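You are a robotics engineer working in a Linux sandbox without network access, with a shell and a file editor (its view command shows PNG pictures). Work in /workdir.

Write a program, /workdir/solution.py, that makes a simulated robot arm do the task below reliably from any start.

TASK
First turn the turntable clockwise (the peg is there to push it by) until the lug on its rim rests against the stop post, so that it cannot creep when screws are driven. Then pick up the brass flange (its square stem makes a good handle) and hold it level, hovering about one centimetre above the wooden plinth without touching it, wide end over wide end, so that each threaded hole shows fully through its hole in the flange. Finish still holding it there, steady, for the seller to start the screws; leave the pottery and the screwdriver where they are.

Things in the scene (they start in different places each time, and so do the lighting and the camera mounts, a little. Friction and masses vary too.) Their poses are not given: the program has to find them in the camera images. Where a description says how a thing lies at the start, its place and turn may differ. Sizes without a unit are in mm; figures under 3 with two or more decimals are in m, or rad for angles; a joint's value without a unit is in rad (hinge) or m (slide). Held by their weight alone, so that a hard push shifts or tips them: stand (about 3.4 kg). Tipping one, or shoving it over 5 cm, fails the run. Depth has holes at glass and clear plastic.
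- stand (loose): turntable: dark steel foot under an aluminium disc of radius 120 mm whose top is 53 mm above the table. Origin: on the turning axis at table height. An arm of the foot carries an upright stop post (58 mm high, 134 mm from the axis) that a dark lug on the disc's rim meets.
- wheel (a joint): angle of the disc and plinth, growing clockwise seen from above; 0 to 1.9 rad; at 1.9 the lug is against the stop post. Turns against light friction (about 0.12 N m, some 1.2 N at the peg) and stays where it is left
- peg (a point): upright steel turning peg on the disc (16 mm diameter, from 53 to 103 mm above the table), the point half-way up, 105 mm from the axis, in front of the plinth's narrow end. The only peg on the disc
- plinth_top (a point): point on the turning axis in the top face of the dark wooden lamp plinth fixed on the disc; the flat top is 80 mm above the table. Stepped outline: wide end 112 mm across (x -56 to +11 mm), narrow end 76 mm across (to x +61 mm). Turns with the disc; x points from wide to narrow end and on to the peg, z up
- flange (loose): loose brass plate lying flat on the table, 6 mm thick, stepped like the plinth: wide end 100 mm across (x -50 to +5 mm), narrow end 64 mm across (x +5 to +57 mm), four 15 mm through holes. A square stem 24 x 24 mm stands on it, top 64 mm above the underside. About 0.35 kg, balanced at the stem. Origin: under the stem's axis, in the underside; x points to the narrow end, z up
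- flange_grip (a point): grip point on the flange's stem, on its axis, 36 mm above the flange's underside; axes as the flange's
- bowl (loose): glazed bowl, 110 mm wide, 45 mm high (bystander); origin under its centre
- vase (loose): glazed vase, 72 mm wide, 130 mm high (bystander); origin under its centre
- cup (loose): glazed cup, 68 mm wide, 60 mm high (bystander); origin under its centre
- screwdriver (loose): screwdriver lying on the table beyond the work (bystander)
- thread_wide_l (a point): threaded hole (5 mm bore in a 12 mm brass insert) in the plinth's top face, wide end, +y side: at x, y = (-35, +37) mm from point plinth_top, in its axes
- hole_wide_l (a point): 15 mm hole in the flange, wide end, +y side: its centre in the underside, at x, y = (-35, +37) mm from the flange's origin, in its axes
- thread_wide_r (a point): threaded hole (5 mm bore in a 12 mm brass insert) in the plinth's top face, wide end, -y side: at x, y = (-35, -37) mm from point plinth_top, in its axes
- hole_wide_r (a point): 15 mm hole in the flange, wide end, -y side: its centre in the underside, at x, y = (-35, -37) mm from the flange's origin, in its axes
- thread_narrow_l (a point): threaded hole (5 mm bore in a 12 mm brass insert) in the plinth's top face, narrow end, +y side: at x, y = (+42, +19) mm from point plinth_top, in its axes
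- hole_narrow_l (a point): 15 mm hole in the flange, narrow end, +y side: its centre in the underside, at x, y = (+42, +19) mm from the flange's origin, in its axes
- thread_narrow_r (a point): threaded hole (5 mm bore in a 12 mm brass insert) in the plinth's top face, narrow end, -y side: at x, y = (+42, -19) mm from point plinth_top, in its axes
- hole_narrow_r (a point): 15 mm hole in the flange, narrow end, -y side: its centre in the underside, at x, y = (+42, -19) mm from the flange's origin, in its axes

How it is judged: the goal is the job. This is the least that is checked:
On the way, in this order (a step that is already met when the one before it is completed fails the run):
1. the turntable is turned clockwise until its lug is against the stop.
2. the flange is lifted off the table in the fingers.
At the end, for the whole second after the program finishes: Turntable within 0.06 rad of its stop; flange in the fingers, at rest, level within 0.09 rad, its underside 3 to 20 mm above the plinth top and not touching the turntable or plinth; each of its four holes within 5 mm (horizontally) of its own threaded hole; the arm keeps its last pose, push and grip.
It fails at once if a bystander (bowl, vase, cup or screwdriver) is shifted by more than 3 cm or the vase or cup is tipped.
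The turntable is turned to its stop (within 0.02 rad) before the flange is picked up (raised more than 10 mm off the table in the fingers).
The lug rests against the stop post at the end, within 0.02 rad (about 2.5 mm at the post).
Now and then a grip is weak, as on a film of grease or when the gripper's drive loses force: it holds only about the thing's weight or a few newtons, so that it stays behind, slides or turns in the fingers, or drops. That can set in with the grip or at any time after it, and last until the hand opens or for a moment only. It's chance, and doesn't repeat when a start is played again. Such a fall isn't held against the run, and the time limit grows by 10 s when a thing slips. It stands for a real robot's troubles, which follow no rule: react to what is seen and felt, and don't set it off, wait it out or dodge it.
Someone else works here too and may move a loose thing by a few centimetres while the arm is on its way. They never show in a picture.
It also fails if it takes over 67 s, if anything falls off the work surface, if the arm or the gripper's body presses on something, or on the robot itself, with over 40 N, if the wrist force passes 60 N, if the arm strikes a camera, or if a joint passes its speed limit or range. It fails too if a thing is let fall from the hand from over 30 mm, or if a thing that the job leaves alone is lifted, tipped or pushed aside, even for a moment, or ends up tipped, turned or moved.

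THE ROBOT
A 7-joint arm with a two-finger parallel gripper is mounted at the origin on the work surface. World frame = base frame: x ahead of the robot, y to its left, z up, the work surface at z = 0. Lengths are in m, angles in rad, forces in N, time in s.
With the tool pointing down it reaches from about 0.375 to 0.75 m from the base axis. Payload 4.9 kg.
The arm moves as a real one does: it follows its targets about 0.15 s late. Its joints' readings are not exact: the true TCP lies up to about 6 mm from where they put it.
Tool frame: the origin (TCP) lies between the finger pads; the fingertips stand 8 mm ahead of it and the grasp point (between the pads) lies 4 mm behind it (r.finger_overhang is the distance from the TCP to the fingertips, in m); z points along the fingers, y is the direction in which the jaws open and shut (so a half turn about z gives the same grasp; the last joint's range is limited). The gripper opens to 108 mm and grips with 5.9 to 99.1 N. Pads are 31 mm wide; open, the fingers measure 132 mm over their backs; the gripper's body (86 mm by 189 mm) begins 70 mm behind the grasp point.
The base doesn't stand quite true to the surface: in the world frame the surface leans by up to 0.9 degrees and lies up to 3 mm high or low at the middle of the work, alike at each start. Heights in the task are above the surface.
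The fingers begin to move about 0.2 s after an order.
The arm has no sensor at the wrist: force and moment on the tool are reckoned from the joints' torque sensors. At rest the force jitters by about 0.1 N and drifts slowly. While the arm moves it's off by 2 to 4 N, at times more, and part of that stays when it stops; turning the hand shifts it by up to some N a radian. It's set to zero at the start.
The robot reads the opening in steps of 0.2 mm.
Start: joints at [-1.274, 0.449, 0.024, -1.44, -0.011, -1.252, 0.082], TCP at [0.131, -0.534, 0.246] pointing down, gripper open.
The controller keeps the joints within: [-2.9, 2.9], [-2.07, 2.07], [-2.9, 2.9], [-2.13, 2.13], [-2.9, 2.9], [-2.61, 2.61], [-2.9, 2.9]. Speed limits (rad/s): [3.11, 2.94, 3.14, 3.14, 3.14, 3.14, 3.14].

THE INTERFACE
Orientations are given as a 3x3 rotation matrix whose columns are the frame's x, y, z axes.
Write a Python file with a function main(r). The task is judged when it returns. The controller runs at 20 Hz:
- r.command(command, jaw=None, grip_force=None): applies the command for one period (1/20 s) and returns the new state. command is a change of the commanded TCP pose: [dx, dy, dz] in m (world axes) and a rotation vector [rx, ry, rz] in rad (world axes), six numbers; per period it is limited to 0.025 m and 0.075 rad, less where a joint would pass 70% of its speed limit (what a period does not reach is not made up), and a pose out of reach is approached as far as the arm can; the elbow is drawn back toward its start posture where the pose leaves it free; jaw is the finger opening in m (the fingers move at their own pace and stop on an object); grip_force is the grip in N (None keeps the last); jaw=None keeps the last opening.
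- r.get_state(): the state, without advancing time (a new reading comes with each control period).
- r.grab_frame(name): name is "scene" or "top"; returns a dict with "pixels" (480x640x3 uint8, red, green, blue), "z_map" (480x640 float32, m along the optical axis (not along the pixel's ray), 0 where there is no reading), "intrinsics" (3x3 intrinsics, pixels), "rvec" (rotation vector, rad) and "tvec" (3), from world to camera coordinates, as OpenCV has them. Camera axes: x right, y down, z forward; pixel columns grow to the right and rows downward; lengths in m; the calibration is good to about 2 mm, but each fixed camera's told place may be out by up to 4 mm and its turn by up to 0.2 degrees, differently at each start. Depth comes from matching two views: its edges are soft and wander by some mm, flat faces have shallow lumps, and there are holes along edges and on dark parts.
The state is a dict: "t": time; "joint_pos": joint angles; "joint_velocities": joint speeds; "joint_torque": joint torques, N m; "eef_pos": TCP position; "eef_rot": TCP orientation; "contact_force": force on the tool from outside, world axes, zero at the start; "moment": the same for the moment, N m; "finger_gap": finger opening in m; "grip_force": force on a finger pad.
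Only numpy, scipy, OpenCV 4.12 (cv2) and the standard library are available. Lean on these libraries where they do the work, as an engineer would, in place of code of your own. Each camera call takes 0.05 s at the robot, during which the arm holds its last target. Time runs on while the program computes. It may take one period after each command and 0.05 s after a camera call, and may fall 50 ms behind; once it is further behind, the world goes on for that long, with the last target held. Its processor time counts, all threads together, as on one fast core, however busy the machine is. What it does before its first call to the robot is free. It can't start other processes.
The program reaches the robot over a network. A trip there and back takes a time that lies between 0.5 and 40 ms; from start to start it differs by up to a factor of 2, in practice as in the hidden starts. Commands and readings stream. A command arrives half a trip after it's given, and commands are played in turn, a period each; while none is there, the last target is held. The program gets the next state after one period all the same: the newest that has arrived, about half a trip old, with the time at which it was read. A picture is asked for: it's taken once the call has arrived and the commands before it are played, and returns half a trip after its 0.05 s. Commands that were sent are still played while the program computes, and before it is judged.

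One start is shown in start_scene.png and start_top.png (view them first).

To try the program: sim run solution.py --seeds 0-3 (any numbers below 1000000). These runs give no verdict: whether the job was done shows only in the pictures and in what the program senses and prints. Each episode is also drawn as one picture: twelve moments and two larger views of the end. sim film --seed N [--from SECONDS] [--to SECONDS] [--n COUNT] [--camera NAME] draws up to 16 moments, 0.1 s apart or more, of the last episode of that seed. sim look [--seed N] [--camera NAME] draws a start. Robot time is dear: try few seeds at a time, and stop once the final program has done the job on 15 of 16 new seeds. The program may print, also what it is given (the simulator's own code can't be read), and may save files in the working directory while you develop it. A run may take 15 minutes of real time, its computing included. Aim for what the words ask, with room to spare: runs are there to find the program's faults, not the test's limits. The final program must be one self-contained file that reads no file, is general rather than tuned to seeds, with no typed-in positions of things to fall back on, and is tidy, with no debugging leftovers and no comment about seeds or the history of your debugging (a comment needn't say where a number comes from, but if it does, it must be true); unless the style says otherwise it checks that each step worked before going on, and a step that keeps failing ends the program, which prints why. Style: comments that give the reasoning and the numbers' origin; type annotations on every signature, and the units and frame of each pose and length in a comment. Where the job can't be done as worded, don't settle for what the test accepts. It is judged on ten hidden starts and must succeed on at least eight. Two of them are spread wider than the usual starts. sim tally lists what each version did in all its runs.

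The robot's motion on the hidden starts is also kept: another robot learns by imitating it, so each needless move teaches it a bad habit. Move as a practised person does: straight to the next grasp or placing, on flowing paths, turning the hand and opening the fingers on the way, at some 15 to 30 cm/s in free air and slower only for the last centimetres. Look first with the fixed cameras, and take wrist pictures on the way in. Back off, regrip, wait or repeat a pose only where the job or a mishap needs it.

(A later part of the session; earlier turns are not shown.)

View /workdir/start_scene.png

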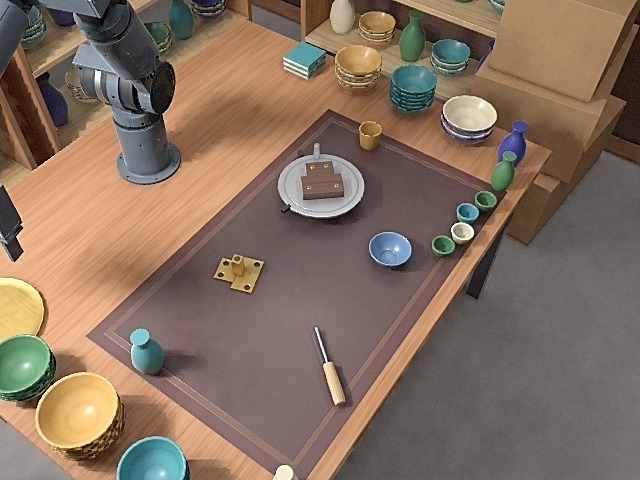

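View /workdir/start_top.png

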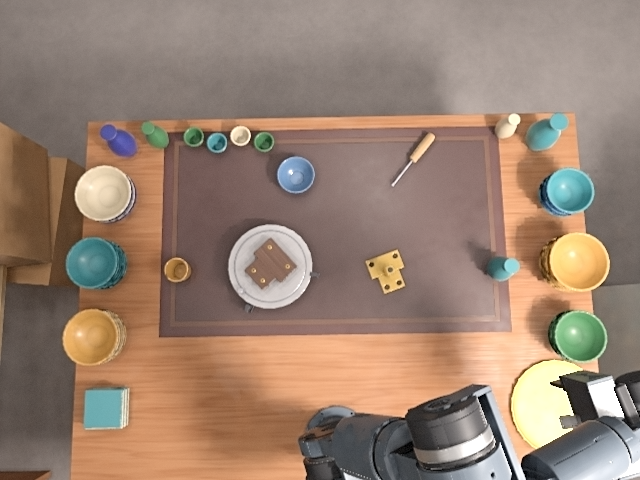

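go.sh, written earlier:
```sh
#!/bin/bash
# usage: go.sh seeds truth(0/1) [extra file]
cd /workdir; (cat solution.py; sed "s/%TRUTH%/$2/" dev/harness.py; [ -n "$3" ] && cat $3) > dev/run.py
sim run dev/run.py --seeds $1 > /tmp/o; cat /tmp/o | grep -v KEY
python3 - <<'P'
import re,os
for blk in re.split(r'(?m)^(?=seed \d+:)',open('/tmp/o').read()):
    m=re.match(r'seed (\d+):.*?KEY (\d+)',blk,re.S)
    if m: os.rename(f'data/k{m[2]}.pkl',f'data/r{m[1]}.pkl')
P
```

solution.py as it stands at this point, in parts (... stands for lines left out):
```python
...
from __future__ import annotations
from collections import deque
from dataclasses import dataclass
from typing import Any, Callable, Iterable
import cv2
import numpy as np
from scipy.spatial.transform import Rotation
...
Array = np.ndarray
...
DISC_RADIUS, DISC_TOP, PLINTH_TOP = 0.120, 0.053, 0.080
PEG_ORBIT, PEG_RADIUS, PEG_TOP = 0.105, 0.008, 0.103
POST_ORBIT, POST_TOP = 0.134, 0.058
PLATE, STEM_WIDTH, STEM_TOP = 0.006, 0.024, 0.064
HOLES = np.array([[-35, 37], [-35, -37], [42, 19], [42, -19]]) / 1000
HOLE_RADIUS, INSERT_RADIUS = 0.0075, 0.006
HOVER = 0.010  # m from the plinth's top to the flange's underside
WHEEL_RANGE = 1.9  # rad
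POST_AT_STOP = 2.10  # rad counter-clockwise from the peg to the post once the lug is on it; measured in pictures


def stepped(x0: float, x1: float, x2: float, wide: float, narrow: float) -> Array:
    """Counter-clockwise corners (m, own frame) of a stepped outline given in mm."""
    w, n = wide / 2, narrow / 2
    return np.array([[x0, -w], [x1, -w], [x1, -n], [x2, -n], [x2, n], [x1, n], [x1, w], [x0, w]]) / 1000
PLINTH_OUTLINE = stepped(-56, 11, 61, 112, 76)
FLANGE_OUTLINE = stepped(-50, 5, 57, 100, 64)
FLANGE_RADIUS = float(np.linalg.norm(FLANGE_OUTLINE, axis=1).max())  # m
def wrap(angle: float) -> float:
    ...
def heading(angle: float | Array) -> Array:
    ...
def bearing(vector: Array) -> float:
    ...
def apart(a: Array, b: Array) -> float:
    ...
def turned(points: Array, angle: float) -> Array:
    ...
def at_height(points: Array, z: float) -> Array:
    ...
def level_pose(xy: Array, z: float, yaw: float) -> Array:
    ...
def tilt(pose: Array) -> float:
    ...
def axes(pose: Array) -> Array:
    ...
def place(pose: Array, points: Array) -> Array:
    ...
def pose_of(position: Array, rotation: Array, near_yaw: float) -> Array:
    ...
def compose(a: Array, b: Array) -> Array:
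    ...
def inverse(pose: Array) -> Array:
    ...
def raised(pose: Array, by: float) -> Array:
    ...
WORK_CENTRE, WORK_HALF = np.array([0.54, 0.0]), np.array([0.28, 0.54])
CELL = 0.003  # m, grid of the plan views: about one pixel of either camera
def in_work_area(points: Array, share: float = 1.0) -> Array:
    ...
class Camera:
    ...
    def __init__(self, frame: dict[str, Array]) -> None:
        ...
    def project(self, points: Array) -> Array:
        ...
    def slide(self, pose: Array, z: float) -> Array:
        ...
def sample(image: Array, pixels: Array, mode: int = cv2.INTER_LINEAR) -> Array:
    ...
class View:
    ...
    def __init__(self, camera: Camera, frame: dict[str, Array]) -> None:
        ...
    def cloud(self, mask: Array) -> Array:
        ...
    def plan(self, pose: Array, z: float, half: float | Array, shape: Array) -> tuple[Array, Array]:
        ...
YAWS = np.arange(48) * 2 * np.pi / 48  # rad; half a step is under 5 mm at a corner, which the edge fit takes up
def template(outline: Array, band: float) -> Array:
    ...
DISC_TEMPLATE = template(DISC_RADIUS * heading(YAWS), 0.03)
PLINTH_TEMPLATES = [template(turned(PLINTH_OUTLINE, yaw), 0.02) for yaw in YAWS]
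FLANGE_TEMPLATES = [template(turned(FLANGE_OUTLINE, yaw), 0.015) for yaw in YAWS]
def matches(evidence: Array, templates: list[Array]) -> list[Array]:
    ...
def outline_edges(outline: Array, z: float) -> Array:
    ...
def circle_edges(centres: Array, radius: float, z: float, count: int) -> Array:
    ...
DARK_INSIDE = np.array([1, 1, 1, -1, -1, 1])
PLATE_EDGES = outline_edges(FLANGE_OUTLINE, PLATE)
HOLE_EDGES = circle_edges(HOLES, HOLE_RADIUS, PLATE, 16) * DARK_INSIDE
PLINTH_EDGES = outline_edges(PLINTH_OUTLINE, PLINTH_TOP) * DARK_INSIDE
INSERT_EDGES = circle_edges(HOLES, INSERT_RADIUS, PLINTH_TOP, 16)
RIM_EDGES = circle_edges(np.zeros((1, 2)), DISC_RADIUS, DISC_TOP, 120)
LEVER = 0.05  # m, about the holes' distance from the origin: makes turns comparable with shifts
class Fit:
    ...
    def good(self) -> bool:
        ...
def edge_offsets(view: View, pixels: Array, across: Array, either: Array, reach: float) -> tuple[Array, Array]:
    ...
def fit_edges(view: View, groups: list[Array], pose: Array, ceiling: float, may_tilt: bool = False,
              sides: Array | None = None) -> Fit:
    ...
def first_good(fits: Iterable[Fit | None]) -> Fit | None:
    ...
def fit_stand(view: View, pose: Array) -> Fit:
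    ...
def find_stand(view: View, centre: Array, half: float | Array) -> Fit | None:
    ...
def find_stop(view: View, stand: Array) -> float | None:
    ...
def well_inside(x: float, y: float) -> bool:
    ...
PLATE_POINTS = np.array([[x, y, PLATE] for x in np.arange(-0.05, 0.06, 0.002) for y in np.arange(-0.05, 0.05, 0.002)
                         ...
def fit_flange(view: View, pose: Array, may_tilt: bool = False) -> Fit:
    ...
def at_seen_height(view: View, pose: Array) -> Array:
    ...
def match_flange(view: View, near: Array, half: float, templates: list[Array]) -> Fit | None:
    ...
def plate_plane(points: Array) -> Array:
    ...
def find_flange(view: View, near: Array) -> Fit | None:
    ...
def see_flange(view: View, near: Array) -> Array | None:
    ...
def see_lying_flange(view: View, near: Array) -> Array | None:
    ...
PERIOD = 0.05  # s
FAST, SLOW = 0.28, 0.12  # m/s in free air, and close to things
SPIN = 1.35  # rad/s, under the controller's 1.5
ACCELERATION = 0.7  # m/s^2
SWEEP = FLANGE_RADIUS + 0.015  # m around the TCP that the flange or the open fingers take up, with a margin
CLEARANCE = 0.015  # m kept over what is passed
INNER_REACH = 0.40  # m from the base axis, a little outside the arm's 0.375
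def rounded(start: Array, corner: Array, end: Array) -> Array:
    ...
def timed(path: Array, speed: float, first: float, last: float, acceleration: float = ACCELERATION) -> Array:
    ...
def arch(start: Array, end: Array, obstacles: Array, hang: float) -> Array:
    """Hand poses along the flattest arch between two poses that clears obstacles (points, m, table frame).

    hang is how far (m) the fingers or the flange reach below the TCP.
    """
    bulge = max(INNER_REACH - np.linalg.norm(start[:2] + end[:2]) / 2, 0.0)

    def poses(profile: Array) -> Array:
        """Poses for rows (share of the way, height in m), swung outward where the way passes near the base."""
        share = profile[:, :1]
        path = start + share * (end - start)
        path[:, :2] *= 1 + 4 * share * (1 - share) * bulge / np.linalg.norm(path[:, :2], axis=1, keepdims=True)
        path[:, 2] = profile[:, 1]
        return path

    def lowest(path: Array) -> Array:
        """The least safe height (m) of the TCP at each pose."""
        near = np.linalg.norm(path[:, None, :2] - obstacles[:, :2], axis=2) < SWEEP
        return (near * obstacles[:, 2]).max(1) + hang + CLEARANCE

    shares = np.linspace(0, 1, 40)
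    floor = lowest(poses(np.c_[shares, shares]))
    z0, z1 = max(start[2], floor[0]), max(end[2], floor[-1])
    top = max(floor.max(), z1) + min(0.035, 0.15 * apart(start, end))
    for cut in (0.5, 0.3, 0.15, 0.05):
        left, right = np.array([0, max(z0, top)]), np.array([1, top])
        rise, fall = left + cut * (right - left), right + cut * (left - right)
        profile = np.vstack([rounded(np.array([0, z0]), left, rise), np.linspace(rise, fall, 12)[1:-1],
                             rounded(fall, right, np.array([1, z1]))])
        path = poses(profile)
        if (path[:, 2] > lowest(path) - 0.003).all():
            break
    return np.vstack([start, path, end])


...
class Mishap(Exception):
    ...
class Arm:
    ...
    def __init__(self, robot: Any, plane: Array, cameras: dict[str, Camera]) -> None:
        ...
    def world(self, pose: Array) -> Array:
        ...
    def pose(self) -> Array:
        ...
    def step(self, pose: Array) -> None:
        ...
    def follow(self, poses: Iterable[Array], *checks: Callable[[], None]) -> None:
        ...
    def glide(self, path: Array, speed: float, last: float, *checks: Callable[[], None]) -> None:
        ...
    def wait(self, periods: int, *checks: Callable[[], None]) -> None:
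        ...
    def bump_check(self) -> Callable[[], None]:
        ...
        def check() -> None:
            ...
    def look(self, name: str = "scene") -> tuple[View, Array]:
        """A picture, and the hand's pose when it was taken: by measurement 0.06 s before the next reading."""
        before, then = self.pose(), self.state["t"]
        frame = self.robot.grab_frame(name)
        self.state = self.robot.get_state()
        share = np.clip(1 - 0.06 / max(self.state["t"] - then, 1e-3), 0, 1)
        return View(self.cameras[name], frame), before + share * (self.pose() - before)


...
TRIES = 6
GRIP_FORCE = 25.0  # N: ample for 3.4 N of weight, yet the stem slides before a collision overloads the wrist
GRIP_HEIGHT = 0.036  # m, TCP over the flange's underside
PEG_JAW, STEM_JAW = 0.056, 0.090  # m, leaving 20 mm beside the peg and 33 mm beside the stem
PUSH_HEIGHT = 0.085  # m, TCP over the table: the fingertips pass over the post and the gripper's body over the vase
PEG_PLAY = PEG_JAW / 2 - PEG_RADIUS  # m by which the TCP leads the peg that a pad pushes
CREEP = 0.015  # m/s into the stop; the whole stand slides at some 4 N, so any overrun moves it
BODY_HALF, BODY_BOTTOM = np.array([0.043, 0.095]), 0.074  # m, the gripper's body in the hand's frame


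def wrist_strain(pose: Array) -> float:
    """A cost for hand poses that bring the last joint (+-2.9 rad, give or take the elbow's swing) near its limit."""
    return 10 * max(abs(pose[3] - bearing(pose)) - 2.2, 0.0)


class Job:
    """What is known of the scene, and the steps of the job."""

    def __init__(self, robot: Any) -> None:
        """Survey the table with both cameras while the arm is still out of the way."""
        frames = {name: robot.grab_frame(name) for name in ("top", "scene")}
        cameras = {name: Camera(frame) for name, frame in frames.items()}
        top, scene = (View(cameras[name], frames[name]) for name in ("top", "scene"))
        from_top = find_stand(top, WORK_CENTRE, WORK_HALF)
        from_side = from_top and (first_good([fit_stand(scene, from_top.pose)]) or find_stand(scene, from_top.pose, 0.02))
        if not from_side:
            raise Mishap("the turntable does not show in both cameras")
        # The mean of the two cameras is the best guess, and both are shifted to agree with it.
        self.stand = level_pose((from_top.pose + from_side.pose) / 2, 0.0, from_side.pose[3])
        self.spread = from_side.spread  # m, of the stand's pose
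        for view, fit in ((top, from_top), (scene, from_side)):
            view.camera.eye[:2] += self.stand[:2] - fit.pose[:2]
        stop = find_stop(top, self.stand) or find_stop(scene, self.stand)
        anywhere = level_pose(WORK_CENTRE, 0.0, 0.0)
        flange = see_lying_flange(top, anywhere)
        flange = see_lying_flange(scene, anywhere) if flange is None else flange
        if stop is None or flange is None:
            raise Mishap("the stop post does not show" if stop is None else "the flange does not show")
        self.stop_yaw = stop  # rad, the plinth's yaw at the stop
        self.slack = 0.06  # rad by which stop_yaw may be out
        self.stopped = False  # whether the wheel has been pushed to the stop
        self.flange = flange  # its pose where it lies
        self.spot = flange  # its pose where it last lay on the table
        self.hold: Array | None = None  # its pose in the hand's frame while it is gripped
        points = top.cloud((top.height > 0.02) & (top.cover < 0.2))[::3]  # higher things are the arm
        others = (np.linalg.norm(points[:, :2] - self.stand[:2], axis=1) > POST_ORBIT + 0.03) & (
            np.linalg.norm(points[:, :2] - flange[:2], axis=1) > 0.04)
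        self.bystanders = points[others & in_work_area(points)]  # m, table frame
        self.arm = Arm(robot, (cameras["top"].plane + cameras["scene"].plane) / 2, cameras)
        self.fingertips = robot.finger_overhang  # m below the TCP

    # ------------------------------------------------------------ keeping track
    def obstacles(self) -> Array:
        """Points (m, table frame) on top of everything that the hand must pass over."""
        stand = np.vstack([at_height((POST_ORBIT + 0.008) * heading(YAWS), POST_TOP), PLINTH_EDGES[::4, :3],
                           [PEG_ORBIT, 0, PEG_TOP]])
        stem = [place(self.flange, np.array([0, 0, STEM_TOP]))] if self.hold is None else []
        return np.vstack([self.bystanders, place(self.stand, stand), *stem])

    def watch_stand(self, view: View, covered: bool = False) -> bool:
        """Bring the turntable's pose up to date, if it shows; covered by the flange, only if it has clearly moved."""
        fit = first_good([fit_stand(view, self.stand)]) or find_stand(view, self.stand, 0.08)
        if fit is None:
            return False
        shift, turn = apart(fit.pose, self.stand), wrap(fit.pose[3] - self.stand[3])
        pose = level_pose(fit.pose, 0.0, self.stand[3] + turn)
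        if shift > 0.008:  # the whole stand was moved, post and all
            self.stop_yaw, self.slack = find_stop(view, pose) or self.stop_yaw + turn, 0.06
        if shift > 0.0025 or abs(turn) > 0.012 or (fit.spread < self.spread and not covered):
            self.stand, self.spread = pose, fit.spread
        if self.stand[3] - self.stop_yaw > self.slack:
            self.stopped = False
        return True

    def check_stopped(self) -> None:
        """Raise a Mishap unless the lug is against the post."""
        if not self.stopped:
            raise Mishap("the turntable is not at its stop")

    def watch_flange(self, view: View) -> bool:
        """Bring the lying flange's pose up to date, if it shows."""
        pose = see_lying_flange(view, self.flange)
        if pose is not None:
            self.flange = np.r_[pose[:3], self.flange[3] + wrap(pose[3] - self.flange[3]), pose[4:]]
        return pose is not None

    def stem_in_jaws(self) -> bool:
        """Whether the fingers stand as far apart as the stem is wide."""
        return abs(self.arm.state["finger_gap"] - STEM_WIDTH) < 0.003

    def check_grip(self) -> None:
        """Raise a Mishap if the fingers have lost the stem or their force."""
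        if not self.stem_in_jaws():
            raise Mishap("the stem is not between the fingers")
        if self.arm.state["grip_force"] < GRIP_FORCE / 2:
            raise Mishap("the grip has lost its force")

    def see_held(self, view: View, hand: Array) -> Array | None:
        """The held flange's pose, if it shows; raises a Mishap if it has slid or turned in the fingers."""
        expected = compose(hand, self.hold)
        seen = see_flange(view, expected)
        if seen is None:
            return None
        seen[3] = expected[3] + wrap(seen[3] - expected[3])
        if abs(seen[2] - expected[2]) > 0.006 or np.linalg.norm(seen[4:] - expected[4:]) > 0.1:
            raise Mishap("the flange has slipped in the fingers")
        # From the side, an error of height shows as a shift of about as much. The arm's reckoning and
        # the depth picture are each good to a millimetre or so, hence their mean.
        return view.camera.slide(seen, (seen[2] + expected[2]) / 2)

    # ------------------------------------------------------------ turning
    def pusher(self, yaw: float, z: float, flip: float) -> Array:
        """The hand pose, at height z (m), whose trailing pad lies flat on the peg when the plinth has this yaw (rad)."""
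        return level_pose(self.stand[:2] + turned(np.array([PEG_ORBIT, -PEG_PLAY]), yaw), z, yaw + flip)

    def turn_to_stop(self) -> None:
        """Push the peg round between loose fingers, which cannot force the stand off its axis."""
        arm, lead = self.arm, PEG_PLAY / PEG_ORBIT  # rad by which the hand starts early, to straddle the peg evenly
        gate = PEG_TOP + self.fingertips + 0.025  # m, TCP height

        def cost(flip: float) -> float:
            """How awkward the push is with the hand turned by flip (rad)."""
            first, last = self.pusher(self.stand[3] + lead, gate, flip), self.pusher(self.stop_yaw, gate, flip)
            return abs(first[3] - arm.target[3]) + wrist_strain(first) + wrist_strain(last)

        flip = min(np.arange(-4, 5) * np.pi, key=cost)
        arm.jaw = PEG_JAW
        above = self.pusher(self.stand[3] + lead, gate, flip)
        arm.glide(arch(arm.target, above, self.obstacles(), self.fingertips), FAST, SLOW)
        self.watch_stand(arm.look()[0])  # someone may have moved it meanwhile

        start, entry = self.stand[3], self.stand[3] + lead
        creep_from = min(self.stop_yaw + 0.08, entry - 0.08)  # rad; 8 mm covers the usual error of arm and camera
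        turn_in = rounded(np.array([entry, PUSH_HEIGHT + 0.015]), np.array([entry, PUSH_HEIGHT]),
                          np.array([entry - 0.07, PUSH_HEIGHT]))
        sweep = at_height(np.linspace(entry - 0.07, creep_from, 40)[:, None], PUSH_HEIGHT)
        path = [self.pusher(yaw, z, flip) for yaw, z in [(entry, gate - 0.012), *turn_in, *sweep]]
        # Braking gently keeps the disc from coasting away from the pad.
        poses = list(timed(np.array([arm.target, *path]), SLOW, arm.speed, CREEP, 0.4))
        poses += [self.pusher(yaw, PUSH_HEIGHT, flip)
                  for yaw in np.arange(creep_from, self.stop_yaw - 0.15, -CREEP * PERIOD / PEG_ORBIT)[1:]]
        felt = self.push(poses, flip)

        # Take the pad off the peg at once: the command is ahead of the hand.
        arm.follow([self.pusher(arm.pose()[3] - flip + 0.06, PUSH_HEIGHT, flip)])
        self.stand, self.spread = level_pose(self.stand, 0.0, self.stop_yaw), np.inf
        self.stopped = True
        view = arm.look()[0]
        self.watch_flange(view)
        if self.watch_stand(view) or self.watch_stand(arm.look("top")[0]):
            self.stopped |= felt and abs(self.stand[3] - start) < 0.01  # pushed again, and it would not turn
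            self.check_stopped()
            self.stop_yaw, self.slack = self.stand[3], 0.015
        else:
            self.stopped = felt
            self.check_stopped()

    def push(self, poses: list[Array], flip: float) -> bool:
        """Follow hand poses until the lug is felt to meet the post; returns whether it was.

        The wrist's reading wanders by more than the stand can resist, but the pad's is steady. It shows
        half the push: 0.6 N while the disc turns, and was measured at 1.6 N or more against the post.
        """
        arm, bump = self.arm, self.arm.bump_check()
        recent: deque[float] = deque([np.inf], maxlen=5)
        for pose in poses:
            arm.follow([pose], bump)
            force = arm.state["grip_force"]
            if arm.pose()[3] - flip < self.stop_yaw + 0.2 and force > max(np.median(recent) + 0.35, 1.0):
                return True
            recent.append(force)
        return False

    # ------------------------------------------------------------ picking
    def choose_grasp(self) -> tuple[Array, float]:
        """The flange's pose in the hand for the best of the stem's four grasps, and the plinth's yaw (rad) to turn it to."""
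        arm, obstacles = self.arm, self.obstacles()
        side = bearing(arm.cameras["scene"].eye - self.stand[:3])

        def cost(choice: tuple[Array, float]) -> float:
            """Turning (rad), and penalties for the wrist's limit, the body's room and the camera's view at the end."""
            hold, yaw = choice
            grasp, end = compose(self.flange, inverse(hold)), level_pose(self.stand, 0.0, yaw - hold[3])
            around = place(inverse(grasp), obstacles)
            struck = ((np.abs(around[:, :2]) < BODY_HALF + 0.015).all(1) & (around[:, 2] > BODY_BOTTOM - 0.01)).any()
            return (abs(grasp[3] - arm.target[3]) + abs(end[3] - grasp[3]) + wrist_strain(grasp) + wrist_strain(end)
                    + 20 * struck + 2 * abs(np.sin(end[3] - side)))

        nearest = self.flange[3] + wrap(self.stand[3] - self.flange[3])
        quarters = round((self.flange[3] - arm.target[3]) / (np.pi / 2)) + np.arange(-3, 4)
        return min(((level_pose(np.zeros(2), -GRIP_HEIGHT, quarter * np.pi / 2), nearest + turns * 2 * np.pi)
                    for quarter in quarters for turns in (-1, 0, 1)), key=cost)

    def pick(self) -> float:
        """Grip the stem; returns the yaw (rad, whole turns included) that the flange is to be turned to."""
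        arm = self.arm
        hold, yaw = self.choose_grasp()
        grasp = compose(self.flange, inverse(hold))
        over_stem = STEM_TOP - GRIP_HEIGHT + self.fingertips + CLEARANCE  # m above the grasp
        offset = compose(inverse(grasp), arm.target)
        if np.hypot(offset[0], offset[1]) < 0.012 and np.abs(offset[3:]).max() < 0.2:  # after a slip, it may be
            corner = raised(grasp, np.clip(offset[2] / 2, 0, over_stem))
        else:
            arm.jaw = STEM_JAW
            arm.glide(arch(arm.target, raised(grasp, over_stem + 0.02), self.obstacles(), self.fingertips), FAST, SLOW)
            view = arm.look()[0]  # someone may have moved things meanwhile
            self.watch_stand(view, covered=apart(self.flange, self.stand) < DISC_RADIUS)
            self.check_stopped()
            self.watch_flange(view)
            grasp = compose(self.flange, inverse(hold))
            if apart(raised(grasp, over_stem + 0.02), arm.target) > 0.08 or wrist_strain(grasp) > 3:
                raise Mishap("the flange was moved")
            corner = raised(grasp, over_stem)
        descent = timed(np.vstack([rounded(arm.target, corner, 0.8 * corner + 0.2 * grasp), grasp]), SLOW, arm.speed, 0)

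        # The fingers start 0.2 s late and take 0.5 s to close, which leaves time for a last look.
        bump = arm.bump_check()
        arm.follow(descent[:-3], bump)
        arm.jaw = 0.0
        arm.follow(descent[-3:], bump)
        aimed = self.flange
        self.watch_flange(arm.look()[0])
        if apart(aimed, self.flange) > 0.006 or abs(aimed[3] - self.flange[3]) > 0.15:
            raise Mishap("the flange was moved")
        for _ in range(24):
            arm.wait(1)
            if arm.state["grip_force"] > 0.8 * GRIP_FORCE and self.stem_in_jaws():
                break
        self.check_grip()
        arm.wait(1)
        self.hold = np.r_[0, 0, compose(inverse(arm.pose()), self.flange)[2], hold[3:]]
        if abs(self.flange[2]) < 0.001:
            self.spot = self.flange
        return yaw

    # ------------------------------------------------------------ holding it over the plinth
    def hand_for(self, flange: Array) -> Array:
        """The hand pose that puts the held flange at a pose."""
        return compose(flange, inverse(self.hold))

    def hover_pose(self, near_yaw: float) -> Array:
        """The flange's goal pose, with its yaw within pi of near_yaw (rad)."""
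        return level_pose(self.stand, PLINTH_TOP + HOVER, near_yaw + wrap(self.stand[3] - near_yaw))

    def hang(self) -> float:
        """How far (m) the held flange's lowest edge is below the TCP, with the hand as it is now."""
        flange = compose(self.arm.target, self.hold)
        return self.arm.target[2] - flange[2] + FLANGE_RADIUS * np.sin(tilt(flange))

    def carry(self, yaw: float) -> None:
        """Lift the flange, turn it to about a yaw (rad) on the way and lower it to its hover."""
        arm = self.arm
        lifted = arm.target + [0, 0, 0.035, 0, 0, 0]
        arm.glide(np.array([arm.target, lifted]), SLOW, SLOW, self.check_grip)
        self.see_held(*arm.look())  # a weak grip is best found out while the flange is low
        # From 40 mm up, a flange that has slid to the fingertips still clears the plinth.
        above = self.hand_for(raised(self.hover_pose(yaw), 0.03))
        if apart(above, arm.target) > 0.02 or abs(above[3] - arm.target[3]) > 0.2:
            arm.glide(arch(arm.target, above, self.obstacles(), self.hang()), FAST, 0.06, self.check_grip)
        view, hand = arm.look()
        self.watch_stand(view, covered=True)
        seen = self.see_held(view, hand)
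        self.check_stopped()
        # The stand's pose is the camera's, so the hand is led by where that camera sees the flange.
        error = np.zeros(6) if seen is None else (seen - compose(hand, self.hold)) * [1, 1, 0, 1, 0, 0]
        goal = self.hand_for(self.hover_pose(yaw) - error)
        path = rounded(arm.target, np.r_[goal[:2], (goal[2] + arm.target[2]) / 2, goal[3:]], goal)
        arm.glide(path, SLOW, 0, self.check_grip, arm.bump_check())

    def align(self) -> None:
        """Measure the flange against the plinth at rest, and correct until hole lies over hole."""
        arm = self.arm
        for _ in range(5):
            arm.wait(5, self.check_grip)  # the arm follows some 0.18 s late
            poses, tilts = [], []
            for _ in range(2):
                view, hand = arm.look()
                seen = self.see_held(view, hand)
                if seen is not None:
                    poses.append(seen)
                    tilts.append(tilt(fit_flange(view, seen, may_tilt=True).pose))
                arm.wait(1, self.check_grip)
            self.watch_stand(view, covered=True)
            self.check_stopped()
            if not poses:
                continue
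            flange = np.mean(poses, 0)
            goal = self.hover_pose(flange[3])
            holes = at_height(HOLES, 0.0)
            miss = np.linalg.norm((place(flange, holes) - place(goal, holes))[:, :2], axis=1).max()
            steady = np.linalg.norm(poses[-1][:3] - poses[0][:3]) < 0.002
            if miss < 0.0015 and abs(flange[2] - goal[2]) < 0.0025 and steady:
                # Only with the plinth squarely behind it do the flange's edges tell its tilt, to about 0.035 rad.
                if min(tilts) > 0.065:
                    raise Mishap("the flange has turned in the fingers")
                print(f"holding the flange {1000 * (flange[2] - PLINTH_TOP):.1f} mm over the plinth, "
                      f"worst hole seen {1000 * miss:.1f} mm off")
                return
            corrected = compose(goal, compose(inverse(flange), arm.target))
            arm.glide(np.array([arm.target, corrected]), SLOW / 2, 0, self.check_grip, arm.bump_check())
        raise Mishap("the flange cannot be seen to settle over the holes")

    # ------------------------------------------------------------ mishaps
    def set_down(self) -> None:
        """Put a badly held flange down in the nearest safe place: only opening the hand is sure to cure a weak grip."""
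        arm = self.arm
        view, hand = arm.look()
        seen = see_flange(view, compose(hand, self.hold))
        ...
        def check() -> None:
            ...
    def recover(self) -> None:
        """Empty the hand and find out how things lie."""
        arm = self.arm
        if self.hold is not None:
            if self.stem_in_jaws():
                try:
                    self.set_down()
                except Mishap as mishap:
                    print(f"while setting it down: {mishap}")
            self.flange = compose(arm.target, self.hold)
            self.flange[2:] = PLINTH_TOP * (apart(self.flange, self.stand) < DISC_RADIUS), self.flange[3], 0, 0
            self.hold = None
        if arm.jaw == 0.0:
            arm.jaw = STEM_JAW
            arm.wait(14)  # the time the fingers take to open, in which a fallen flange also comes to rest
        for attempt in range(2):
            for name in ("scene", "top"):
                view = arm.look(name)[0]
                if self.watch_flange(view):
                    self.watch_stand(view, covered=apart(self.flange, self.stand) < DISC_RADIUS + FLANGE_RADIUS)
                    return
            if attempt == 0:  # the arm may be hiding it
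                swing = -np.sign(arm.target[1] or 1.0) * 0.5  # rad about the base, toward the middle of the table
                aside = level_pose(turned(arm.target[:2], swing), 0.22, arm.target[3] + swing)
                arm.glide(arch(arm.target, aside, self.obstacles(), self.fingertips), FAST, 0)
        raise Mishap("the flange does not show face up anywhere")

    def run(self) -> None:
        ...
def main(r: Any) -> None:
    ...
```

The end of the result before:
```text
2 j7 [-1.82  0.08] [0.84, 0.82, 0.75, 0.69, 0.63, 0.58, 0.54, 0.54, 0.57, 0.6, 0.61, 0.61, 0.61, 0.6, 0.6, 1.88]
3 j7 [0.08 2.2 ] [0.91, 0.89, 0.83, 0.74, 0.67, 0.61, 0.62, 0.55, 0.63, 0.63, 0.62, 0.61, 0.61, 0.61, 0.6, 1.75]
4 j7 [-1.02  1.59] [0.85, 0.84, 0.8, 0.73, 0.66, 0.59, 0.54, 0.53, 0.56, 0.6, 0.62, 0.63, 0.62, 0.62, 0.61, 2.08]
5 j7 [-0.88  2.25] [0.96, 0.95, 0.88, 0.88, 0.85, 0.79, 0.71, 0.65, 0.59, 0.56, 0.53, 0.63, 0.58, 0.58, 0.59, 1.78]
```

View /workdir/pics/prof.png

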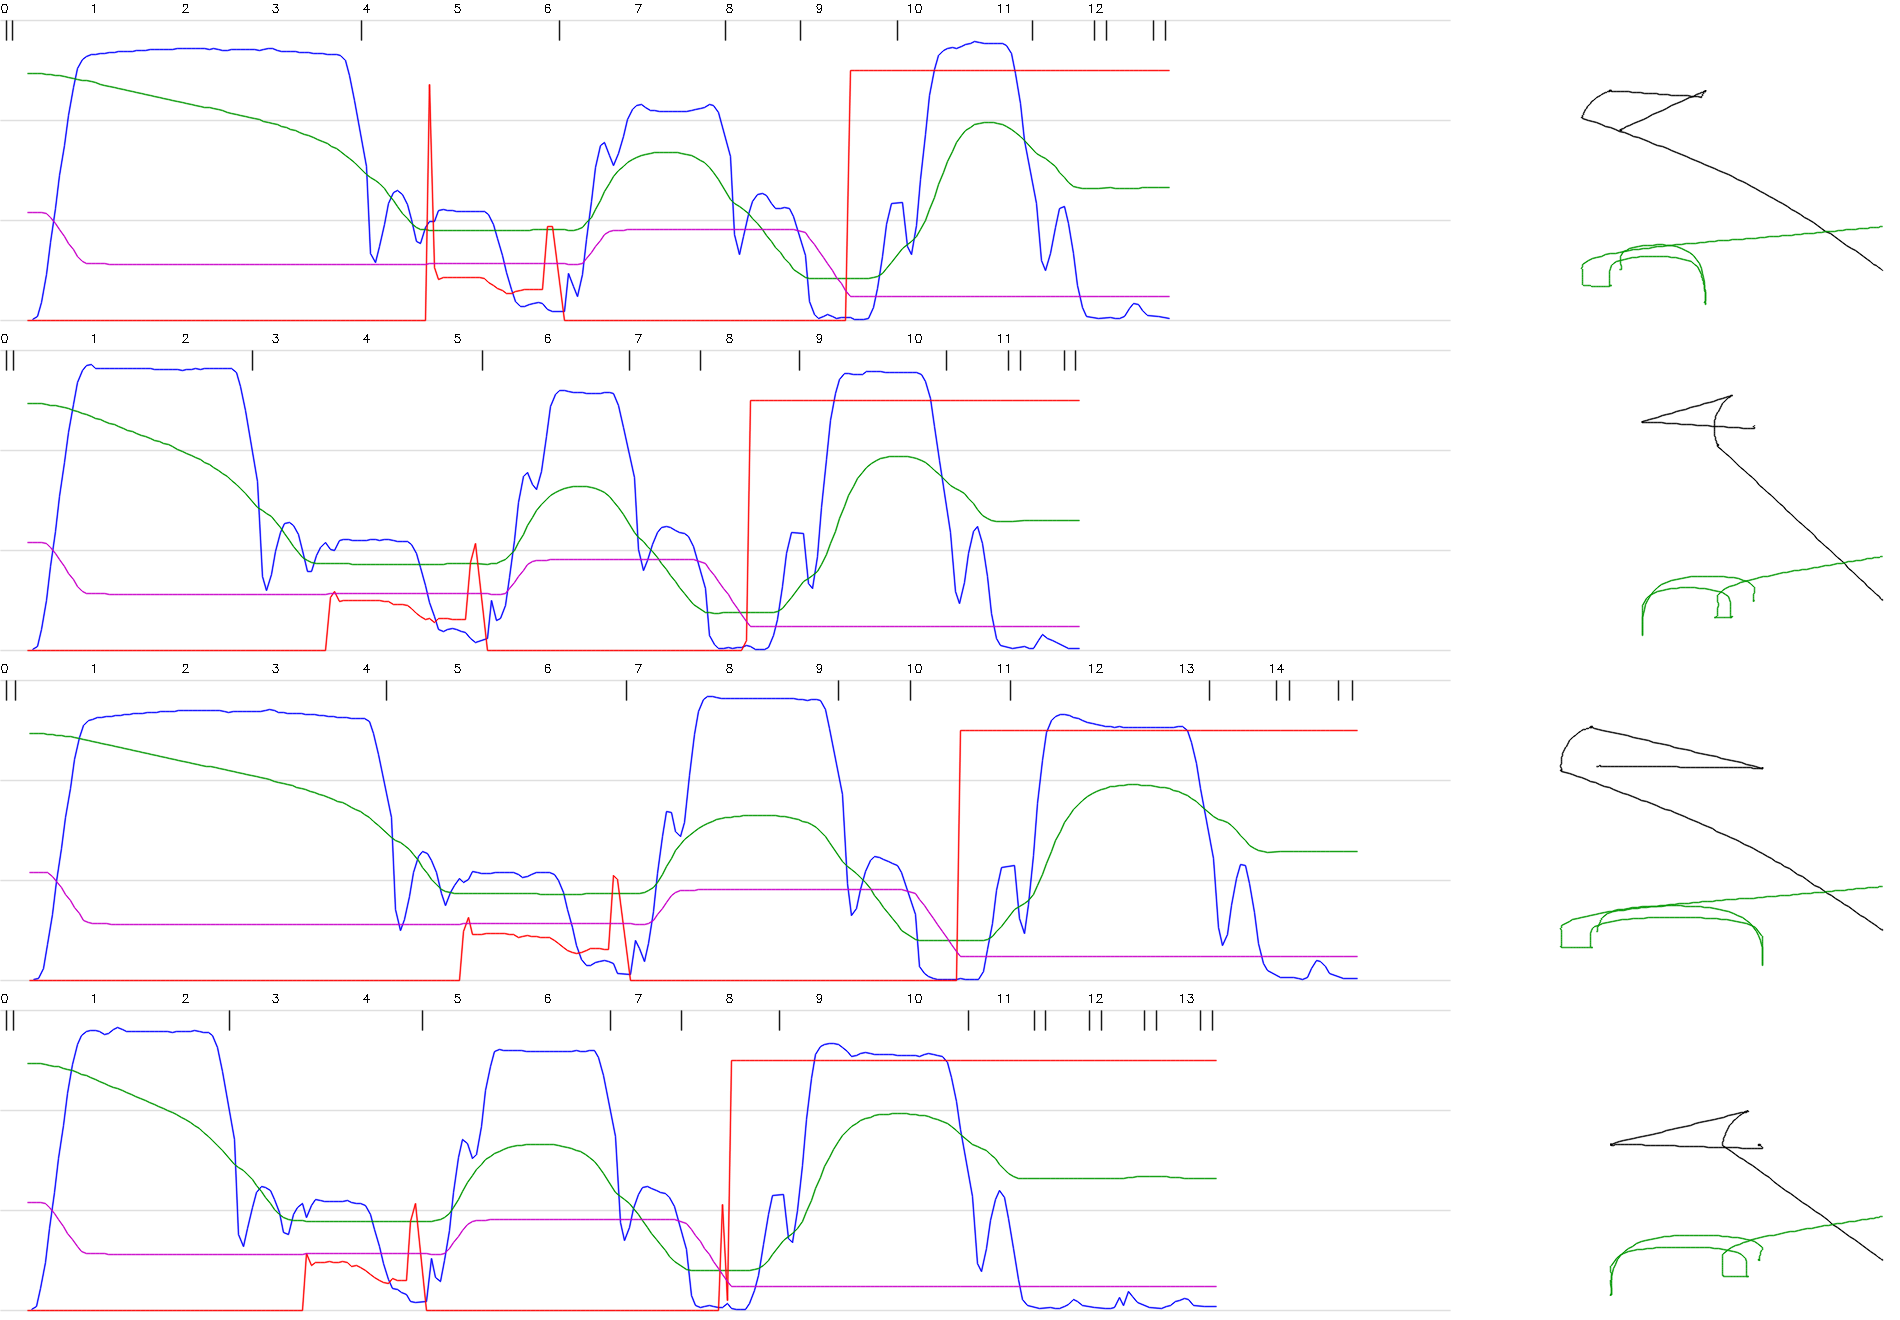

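```bash
cd /workdir; python3 - <<'E'
s=open('solution.py').read()
def rep(a,b):
    global s
    assert s.count(a)==1,a
    s=s.replace(a,b)
def between(a,b,new):
    global s
    i=s.index(a);j=s.index(b,i);s=s[:i]+new+s[j:]
rep('when it was taken: by measurement 0.06 s before the next reading."""','when it was taken, 0.05 s before the next reading."""')
rep("1 - 0.06 / max(","1 - PERIOD / max(")
rep("POST_AT_STOP = 2.10 ","POST_AT_STOP = 2.11 ")
rep("min(0.035, 0.15 * apart","min(0.025, 0.15 * apart")
rep("self.stop_yaw, self.slack = self.stand[3], 0.015","self.stop_yaw, self.slack = self.stand[3], 0.008 + self.spread / LEVER")
between("    def obstacles(self)","    def watch_stand",'''    def obstacles(self, stem: bool = False) -> Array:
        """Points (m, table frame) on top of everything that the hand must pass over, the flange's stem on request."""
        stand = np.vstack([at_height((POST_ORBIT + 0.008) * heading(YAWS), POST_TOP), PLINTH_EDGES[::4, :3],
                           [PEG_ORBIT, 0, PEG_TOP]])
        return np.vstack([self.bystanders, place(self.stand, stand), *[raised(self.flange, STEM_TOP)[:3]] * stem])

    def reach(self, pose: Array, last: float) -> None:
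        """Take the empty hand over everything to a pose, arriving at the speed last (m/s)."""
        self.arm.glide(arch(self.arm.target, pose, self.obstacles(stem=True), self.fingertips), FAST, last)

''')
rep('''        above = self.pusher(self.stand[3] + lead, gate, flip)
        arm.glide(arch(arm.target, above, self.obstacles(), self.fingertips), FAST, SLOW)
''','''        self.reach(self.pusher(self.stand[3] + lead, gate, flip), SLOW)
''')
rep("arm.glide(arch(arm.target, raised(grasp, over_stem + 0.02), self.obstacles(), self.fingertips), FAST, SLOW)","self.reach(raised(grasp, over_stem + 0.02), SLOW)")
rep('''                aside = level_pose(turned(arm.target[:2], swing), 0.22, arm.target[3] + swing)
                arm.glide(arch(arm.target, aside, self.obstacles(), self.fingertips), FAST, 0)
''','''                self.reach(level_pose(turned(arm.target[:2], swing), 0.22, arm.target[3] + swing), 0)
''')
rep("> 0.08 or wrist_strain(grasp) > 3:","> 0.08 or abs(grasp[3] - arm.target[3]) > 0.5:")
rep('''BODY_HALF, BODY_BOTTOM = np.array([0.043, 0.095]), 0.074  # m, the gripper's body in the hand's frame
''','''# m, hand frame: half sizes in x and y, and lowest z, of the gripper's body and of the fingers opened for the stem.
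HAND_BOXES = np.array([[0.043, 0.095, 0.074], [0.016, STEM_JAW / 2 + 0.012, -0.008]])
''')
rep('''            struck = ((np.abs(around[:, :2]) < BODY_HALF + 0.015).all(1) & (around[:, 2] > BODY_BOTTOM - 0.01)).any()
''','''            intrusion = np.c_[-np.abs(around[:, :2]), around[:, 2]][:, None] + HAND_BOXES * [1, 1, -1]
            squeeze = max(intrusion.min(2).max() + CLEARANCE, 0.0)  # m by which the clearance falls short
''')
rep("+ 20 * struck +","+ 500 * squeeze +")
rep("the wrist's limit, the body's room and","the wrist's limit, the hand's room and")
rep('''        lifted = arm.target + [0, 0, 0.035, 0, 0, 0]
''','''        # A flange that fell beside the turntable may reach in under the disc, and is drawn out as it rises.
        under = max(DISC_RADIUS + FLANGE_RADIUS - apart(self.flange, self.stand), 0.0) * (self.flange[2] < DISC_TOP / 2)
        lifted = arm.target + [*under * heading(bearing(self.flange - self.stand)), 0.035, 0, 0, 0]
''')
between("        arm = self.arm\n        for _ in range(5):","    # ------------------------------------------------------------ mishaps",'''        arm, holes = self.arm, at_height(HOLES, 0.0)
        for allowed in (0.0015, 0.0018, 0.002, 0.0022, 0.0025):  # m of the 5 mm, eased so that noise is not chased
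            arm.wait(4, self.check_grip)  # the arm follows some 0.18 s late
            poses, tilts = [], []
            for _ in range(2):
                arm.wait(1, self.check_grip)
                view, hand = arm.look()
                seen = self.see_held(view, hand)
                if seen is not None:
                    poses.append(seen)
                    tilts.append(tilt(fit_flange(view, seen, may_tilt=True).pose))
            self.watch_stand(view, covered=True)
            self.check_stopped()
            if not poses:
                continue
            flange = np.mean(poses, 0)
            if flange[2] < compose(hand, self.hold)[2] - 0.002:  # 4 mm by the depth alone: four times its error
                raise Mishap("the flange has sunk in the fingers")
            goal = self.hover_pose(flange[3])
            miss = np.linalg.norm((place(flange, holes) - place(goal, holes))[:, :2], axis=1).max()
            if miss < allowed and abs(flange[2] - goal[2]) < 0.0025:
                # Only with the plinth squarely behind it do the flange's edges tell its tilt, to about 0.035 rad.
                if min(tilts) > 0.065:
                    raise Mishap("the flange has turned in the fingers")
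                arm.wait(1, self.check_grip)
                print(f"holding the flange {1000 * (flange[2] - PLINTH_TOP):.1f} mm over the plinth, "
                      f"worst hole seen {1000 * miss:.1f} mm off")
                return
            corrected = compose(goal, compose(inverse(flange), arm.target))
            arm.glide(np.array([arm.target, corrected]), SLOW / 2, 0, self.check_grip, arm.bump_check())
        raise Mishap("the flange cannot be seen to settle over the holes")

''')
open('solution.py','w').write(s)
E
cat > dev/inj.py <<'E'

# fault injection; which fault is chosen by the start's camera pose
_cmd=Proxy.command
def command(s,c,j=None,g=None):
    k=int(abs(s.frames[0][2]['tvec'][0])*1e7)
    mode={40196:'weak_mid',268881:'drop_edge',240836:'weak_late',241900:'drop_plinth',36001:'drop_mid'}[k]
    f=_sys._getframe(1)
    while f and not isinstance(f.f_locals.get('self'),Job): f=f.f_back
    job=f.f_locals['self'];d=apart(job.arm.pose(),job.stand);who=s.who()
    if not hasattr(s,'on'): s.on=None
    if s.on is None and who=='carry' and d<{'weak_mid':.2,'drop_edge':.16,'weak_late':.06,'drop_plinth':.075,'drop_mid':.3}[mode]:
        s.on=True;s.t0=job.arm.state['t'];print('INJECT',mode,s.t0)
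    if s.on and j and j>0: s.on=False
    if s.on and mode.startswith('drop'):
        if job.arm.state['t']<s.t0+.2: j=.032
    st=dict(s.r.command(c,j,g))
    if s.on and mode.startswith('weak'): st['grip_force']=min(st['grip_force'],4.)
    s.log.append((who,np.array(c),j,st));return st
Proxy.command=command
E
dev/go.sh 2-6 0 dev/inj.py
```

```text
seed 2: ran (30.27 s, 0.18 s of it while the program computed)
  peaks (forces smoothed over 0.04 s; joint_speed as a share of its limit): {'wrist_N': 11.71, 'joint_speed': 0.48}; upsets: ['flange was moved 19 mm at 7.2 s']
  printed:
    INJECT weak_mid 10.475
    10.5 s: the grip has lost its force
    19.2 s: the flange has slipped in the fingers
    while setting it down: the flange fell
    holding the flange 9.3 mm over the plinth, worst hole seen 0.8 mm off
    DONE t=28.9 stand [0.5   0.157 1.249] shift [-0.   0.3] stop-pred -0.015 flange moved [-25.2 -22.1]
    Traceback (most recent call last):
      File "/workdir/dev/run.py", line 1045, in main
        truth(j,p)
        ~~~~~^^^^^
      File "/workdir/dev/run.py", line 1019, in truth
        a.wait(20);print('after 1 s: gap',a.state['finger_gap'],'grip',a.state['grip_force'])
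        ~~~~~~^^^^
      File "/workdir/dev/run.py", line 596, in wait
        self.follow([self.target] * periods, *checks)
        ~~~~~~~~~~~^^^^^^^^^^^^^^^^^^^^^^^^^^^^^^^^^^
      File "/workdir/dev/run.py", line 585, in follow
        self.step(pose)
        ~~~~~~~~~^^^^^^
      File "/workdir/dev/run.py", line 577, in step
        self.state = self.robot.command(share * change, self.jaw, GRIP_FORCE)
                     ~~~~~~~~~~~~~~~~~~^^^^^^^^^^^^^^^^^^^^^^^^^^^^^^^^^^^^^^
      File "/workdir/dev/run.py", line 1057, in command
        job=f.f_locals['self'];d=apart(job.arm.pose(),job.stand);who=s.who()
            ^^^^^^^^^^
    AttributeError: 'NoneType' object has no attribute 'f_locals'
    
seed 3: ran (21.4 s, 0.17 s of it while the program computed)
  peaks (forces smoothed over 0.04 s; joint_speed as a share of its limit): {'wrist_N': 50.06, 'joint_speed': 0.43}; upsets: ['flange was moved 25 mm at 2.5 s']
  printed:
    INJECT drop_edge 9.7333
    10.0 s: the grip has lost its force
    while setting it down: the flange fell
    14.2 s: the stem is not between the fingers
    holding the flange 9.6 mm over the plinth, worst hole seen 0.8 mm off
    DONE t=20.1 stand [ 0.582 -0.197  1.981] shift [ 0.2 -0.2] stop-pred 0.010 flange moved [-57.9 -70.6]
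    Traceback (most recent call last):
      File "/workdir/dev/run.py", line 1045, in main
        truth(j,p)
        ~~~~~^^^^^
      File "/workdir/dev/run.py", line 1019, in truth
        a.wait(20);print('after 1 s: gap',a.state['finger_gap'],'grip',a.state['grip_force'])
        ~~~~~~^^^^
      File "/workdir/dev/run.py", line 596, in wait
        self.follow([self.target] * periods, *checks)
        ~~~~~~~~~~~^^^^^^^^^^^^^^^^^^^^^^^^^^^^^^^^^^
      File "/workdir/dev/run.py", line 585, in follow
        self.step(pose)
        ~~~~~~~~~^^^^^^
      File "/workdir/dev/run.py", line 577, in step
        self.state = self.robot.command(share * change, self.jaw, GRIP_FORCE)
                     ~~~~~~~~~~~~~~~~~~^^^^^^^^^^^^^^^^^^^^^^^^^^^^^^^^^^^^^^
      File "/workdir/dev/run.py", line 1057, in command
        job=f.f_locals['self'];d=apart(job.arm.pose(),job.stand);who=s.who()
            ^^^^^^^^^^
    AttributeError: 'NoneType' object has no attribute 'f_locals'
    
seed 4: ran (22.43 s, 0.13 s of it while the program computed)
  peaks (forces smoothed over 0.04 s; joint_speed as a share of its limit): {'wrist_N': 5.35, 'joint_speed': 0.45}
  printed:
    INJECT weak_late 13.025
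    13.1 s: the grip has lost its force
    16.9 s: the grip has lost its force
    holding the flange 9.8 mm over the plinth, worst hole seen 0.6 mm off
    DONE t=21.1 stand [0.563 0.207 1.668] shift [-0.2 -0.1] stop-pred -0.017 flange moved [  5.4 414.3]
    Traceback (most recent call last):
      File "/workdir/dev/run.py", line 1045, in main
        truth(j,p)
        ~~~~~^^^^^
      File "/workdir/dev/run.py", line 1019, in truth
        a.wait(20);print('after 1 s: gap',a.state['finger_gap'],'grip',a.state['grip_force'])
        ~~~~~~^^^^
      File "/workdir/dev/run.py", line 596, in wait
        self.follow([self.target] * periods, *checks)
        ~~~~~~~~~~~^^^^^^^^^^^^^^^^^^^^^^^^^^^^^^^^^^
      File "/workdir/dev/run.py", line 585, in follow
        self.step(pose)
        ~~~~~~~~~^^^^^^
      File "/workdir/dev/run.py", line 577, in step
        self.state = self.robot.command(share * change, self.jaw, GRIP_FORCE)
                     ~~~~~~~~~~~~~~~~~~^^^^^^^^^^^^^^^^^^^^^^^^^^^^^^^^^^^^^^
      File "/workdir/dev/run.py", line 1057, in command
        job=f.f_locals['self'];d=apart(job.arm.pose(),job.stand);who=s.who()
            ^^^^^^^^^^
    AttributeError: 'NoneType' object has no attribute 'f_locals'
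    
seed 5: ran (16.71 s, 0.17 s of it while the program computed)
  peaks (forces smoothed over 0.04 s; joint_speed as a share of its limit): {'wrist_N': 4.63, 'joint_speed': 0.51}
  printed:
    INJECT drop_plinth 10.275
    10.5 s: the grip has lost its force
    while setting it down: the flange fell
    holding the flange 9.7 mm over the plinth, worst hole seen 0.6 mm off
    DONE t=15.4 stand [ 0.424 -0.218  1.46 ] shift [ 0.  -0.1] stop-pred 0.032 flange moved [ -20.  -416.3]
    Traceback (most recent call last):
      File "/workdir/dev/run.py", line 1045, in main
        truth(j,p)
        ~~~~~^^^^^
      File "/workdir/dev/run.py", line 1019, in truth
        a.wait(20);print('after 1 s: gap',a.state['finger_gap'],'grip',a.state['grip_force'])
        ~~~~~~^^^^
      File "/workdir/dev/run.py", line 596, in wait
        self.follow([self.target] * periods, *checks)
        ~~~~~~~~~~~^^^^^^^^^^^^^^^^^^^^^^^^^^^^^^^^^^
      File "/workdir/dev/run.py", line 585, in follow
        self.step(pose)
        ~~~~~~~~~^^^^^^
      File "/workdir/dev/run.py", line 577, in step
        self.state = self.robot.command(share * change, self.jaw, GRIP_FORCE)
                     ~~~~~~~~~~~~~~~~~~^^^^^^^^^^^^^^^^^^^^^^^^^^^^^^^^^^^^^^
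      File "/workdir/dev/run.py", line 1057, in command
        job=f.f_locals['self'];d=apart(job.arm.pose(),job.stand);who=s.who()
            ^^^^^^^^^^
    AttributeError: 'NoneType' object has no attribute 'f_locals'
    
seed 6: ran (26.82 s, 0.12 s of it while the program computed)
  peaks (forces smoothed over 0.04 s; joint_speed as a share of its limit): {'wrist_N': 5.58, 'joint_speed': 0.47}
  printed:
    INJECT drop_mid 11.225
    11.5 s: the grip has lost its force
    while setting it down: the flange fell
    16.4 s: the turntable is not at its stop
    holding the flange 9.4 mm over the plinth, worst hole seen 0.4 mm off
    DONE t=25.5 stand [0.526 0.163 1.858] shift [-0.1  0.6] stop-pred -0.014 flange moved [ -4.8 324.6]
    Traceback (most recent call last):
      File "/workdir/dev/run.py", line 1045, in main
        truth(j,p)
        ~~~~~^^^^^
      File "/workdir/dev/run.py", line 1019, in truth
        a.wait(20);print('after 1 s: gap',a.state['finger_gap'],'grip',a.state['grip_force'])
        ~~~~~~^^^^
      File "/workdir/dev/run.py", line 596, in wait
        self.follow([self.target] * periods, *checks)
        ~~~~~~~~~~~^^^^^^^^^^^^^^^^^^^^^^^^^^^^^^^^^^
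      File "/workdir/dev/run.py", line 585, in follow
        self.step(pose)
        ~~~~~~~~~^^^^^^
      File "/workdir/dev/run.py", line 577, in step
        self.state = self.robot.command(share * change, self.jaw, GRIP_FORCE)
                     ~~~~~~~~~~~~~~~~~~^^^^^^^^^^^^^^^^^^^^^^^^^^^^^^^^^^^^^^
      File "/workdir/dev/run.py", line 1057, in command
        job=f.f_locals['self'];d=apart(job.arm.pose(),job.stand);who=s.who()
            ^^^^^^^^^^
    AttributeError: 'NoneType' object has no attribute 'f_locals'
    
seed 2 drawn, picture: /workdir/pics/film_26_2.png
seed 3 drawn, picture: /workdir/pics/film_26_3.png
seed 4 drawn, picture: /workdir/pics/film_26_4.png
seed 5 drawn, picture: /workdir/pics/film_26_5.png
seed 6 drawn, picture: /workdir/pics/film_26_6.png
5 run
```

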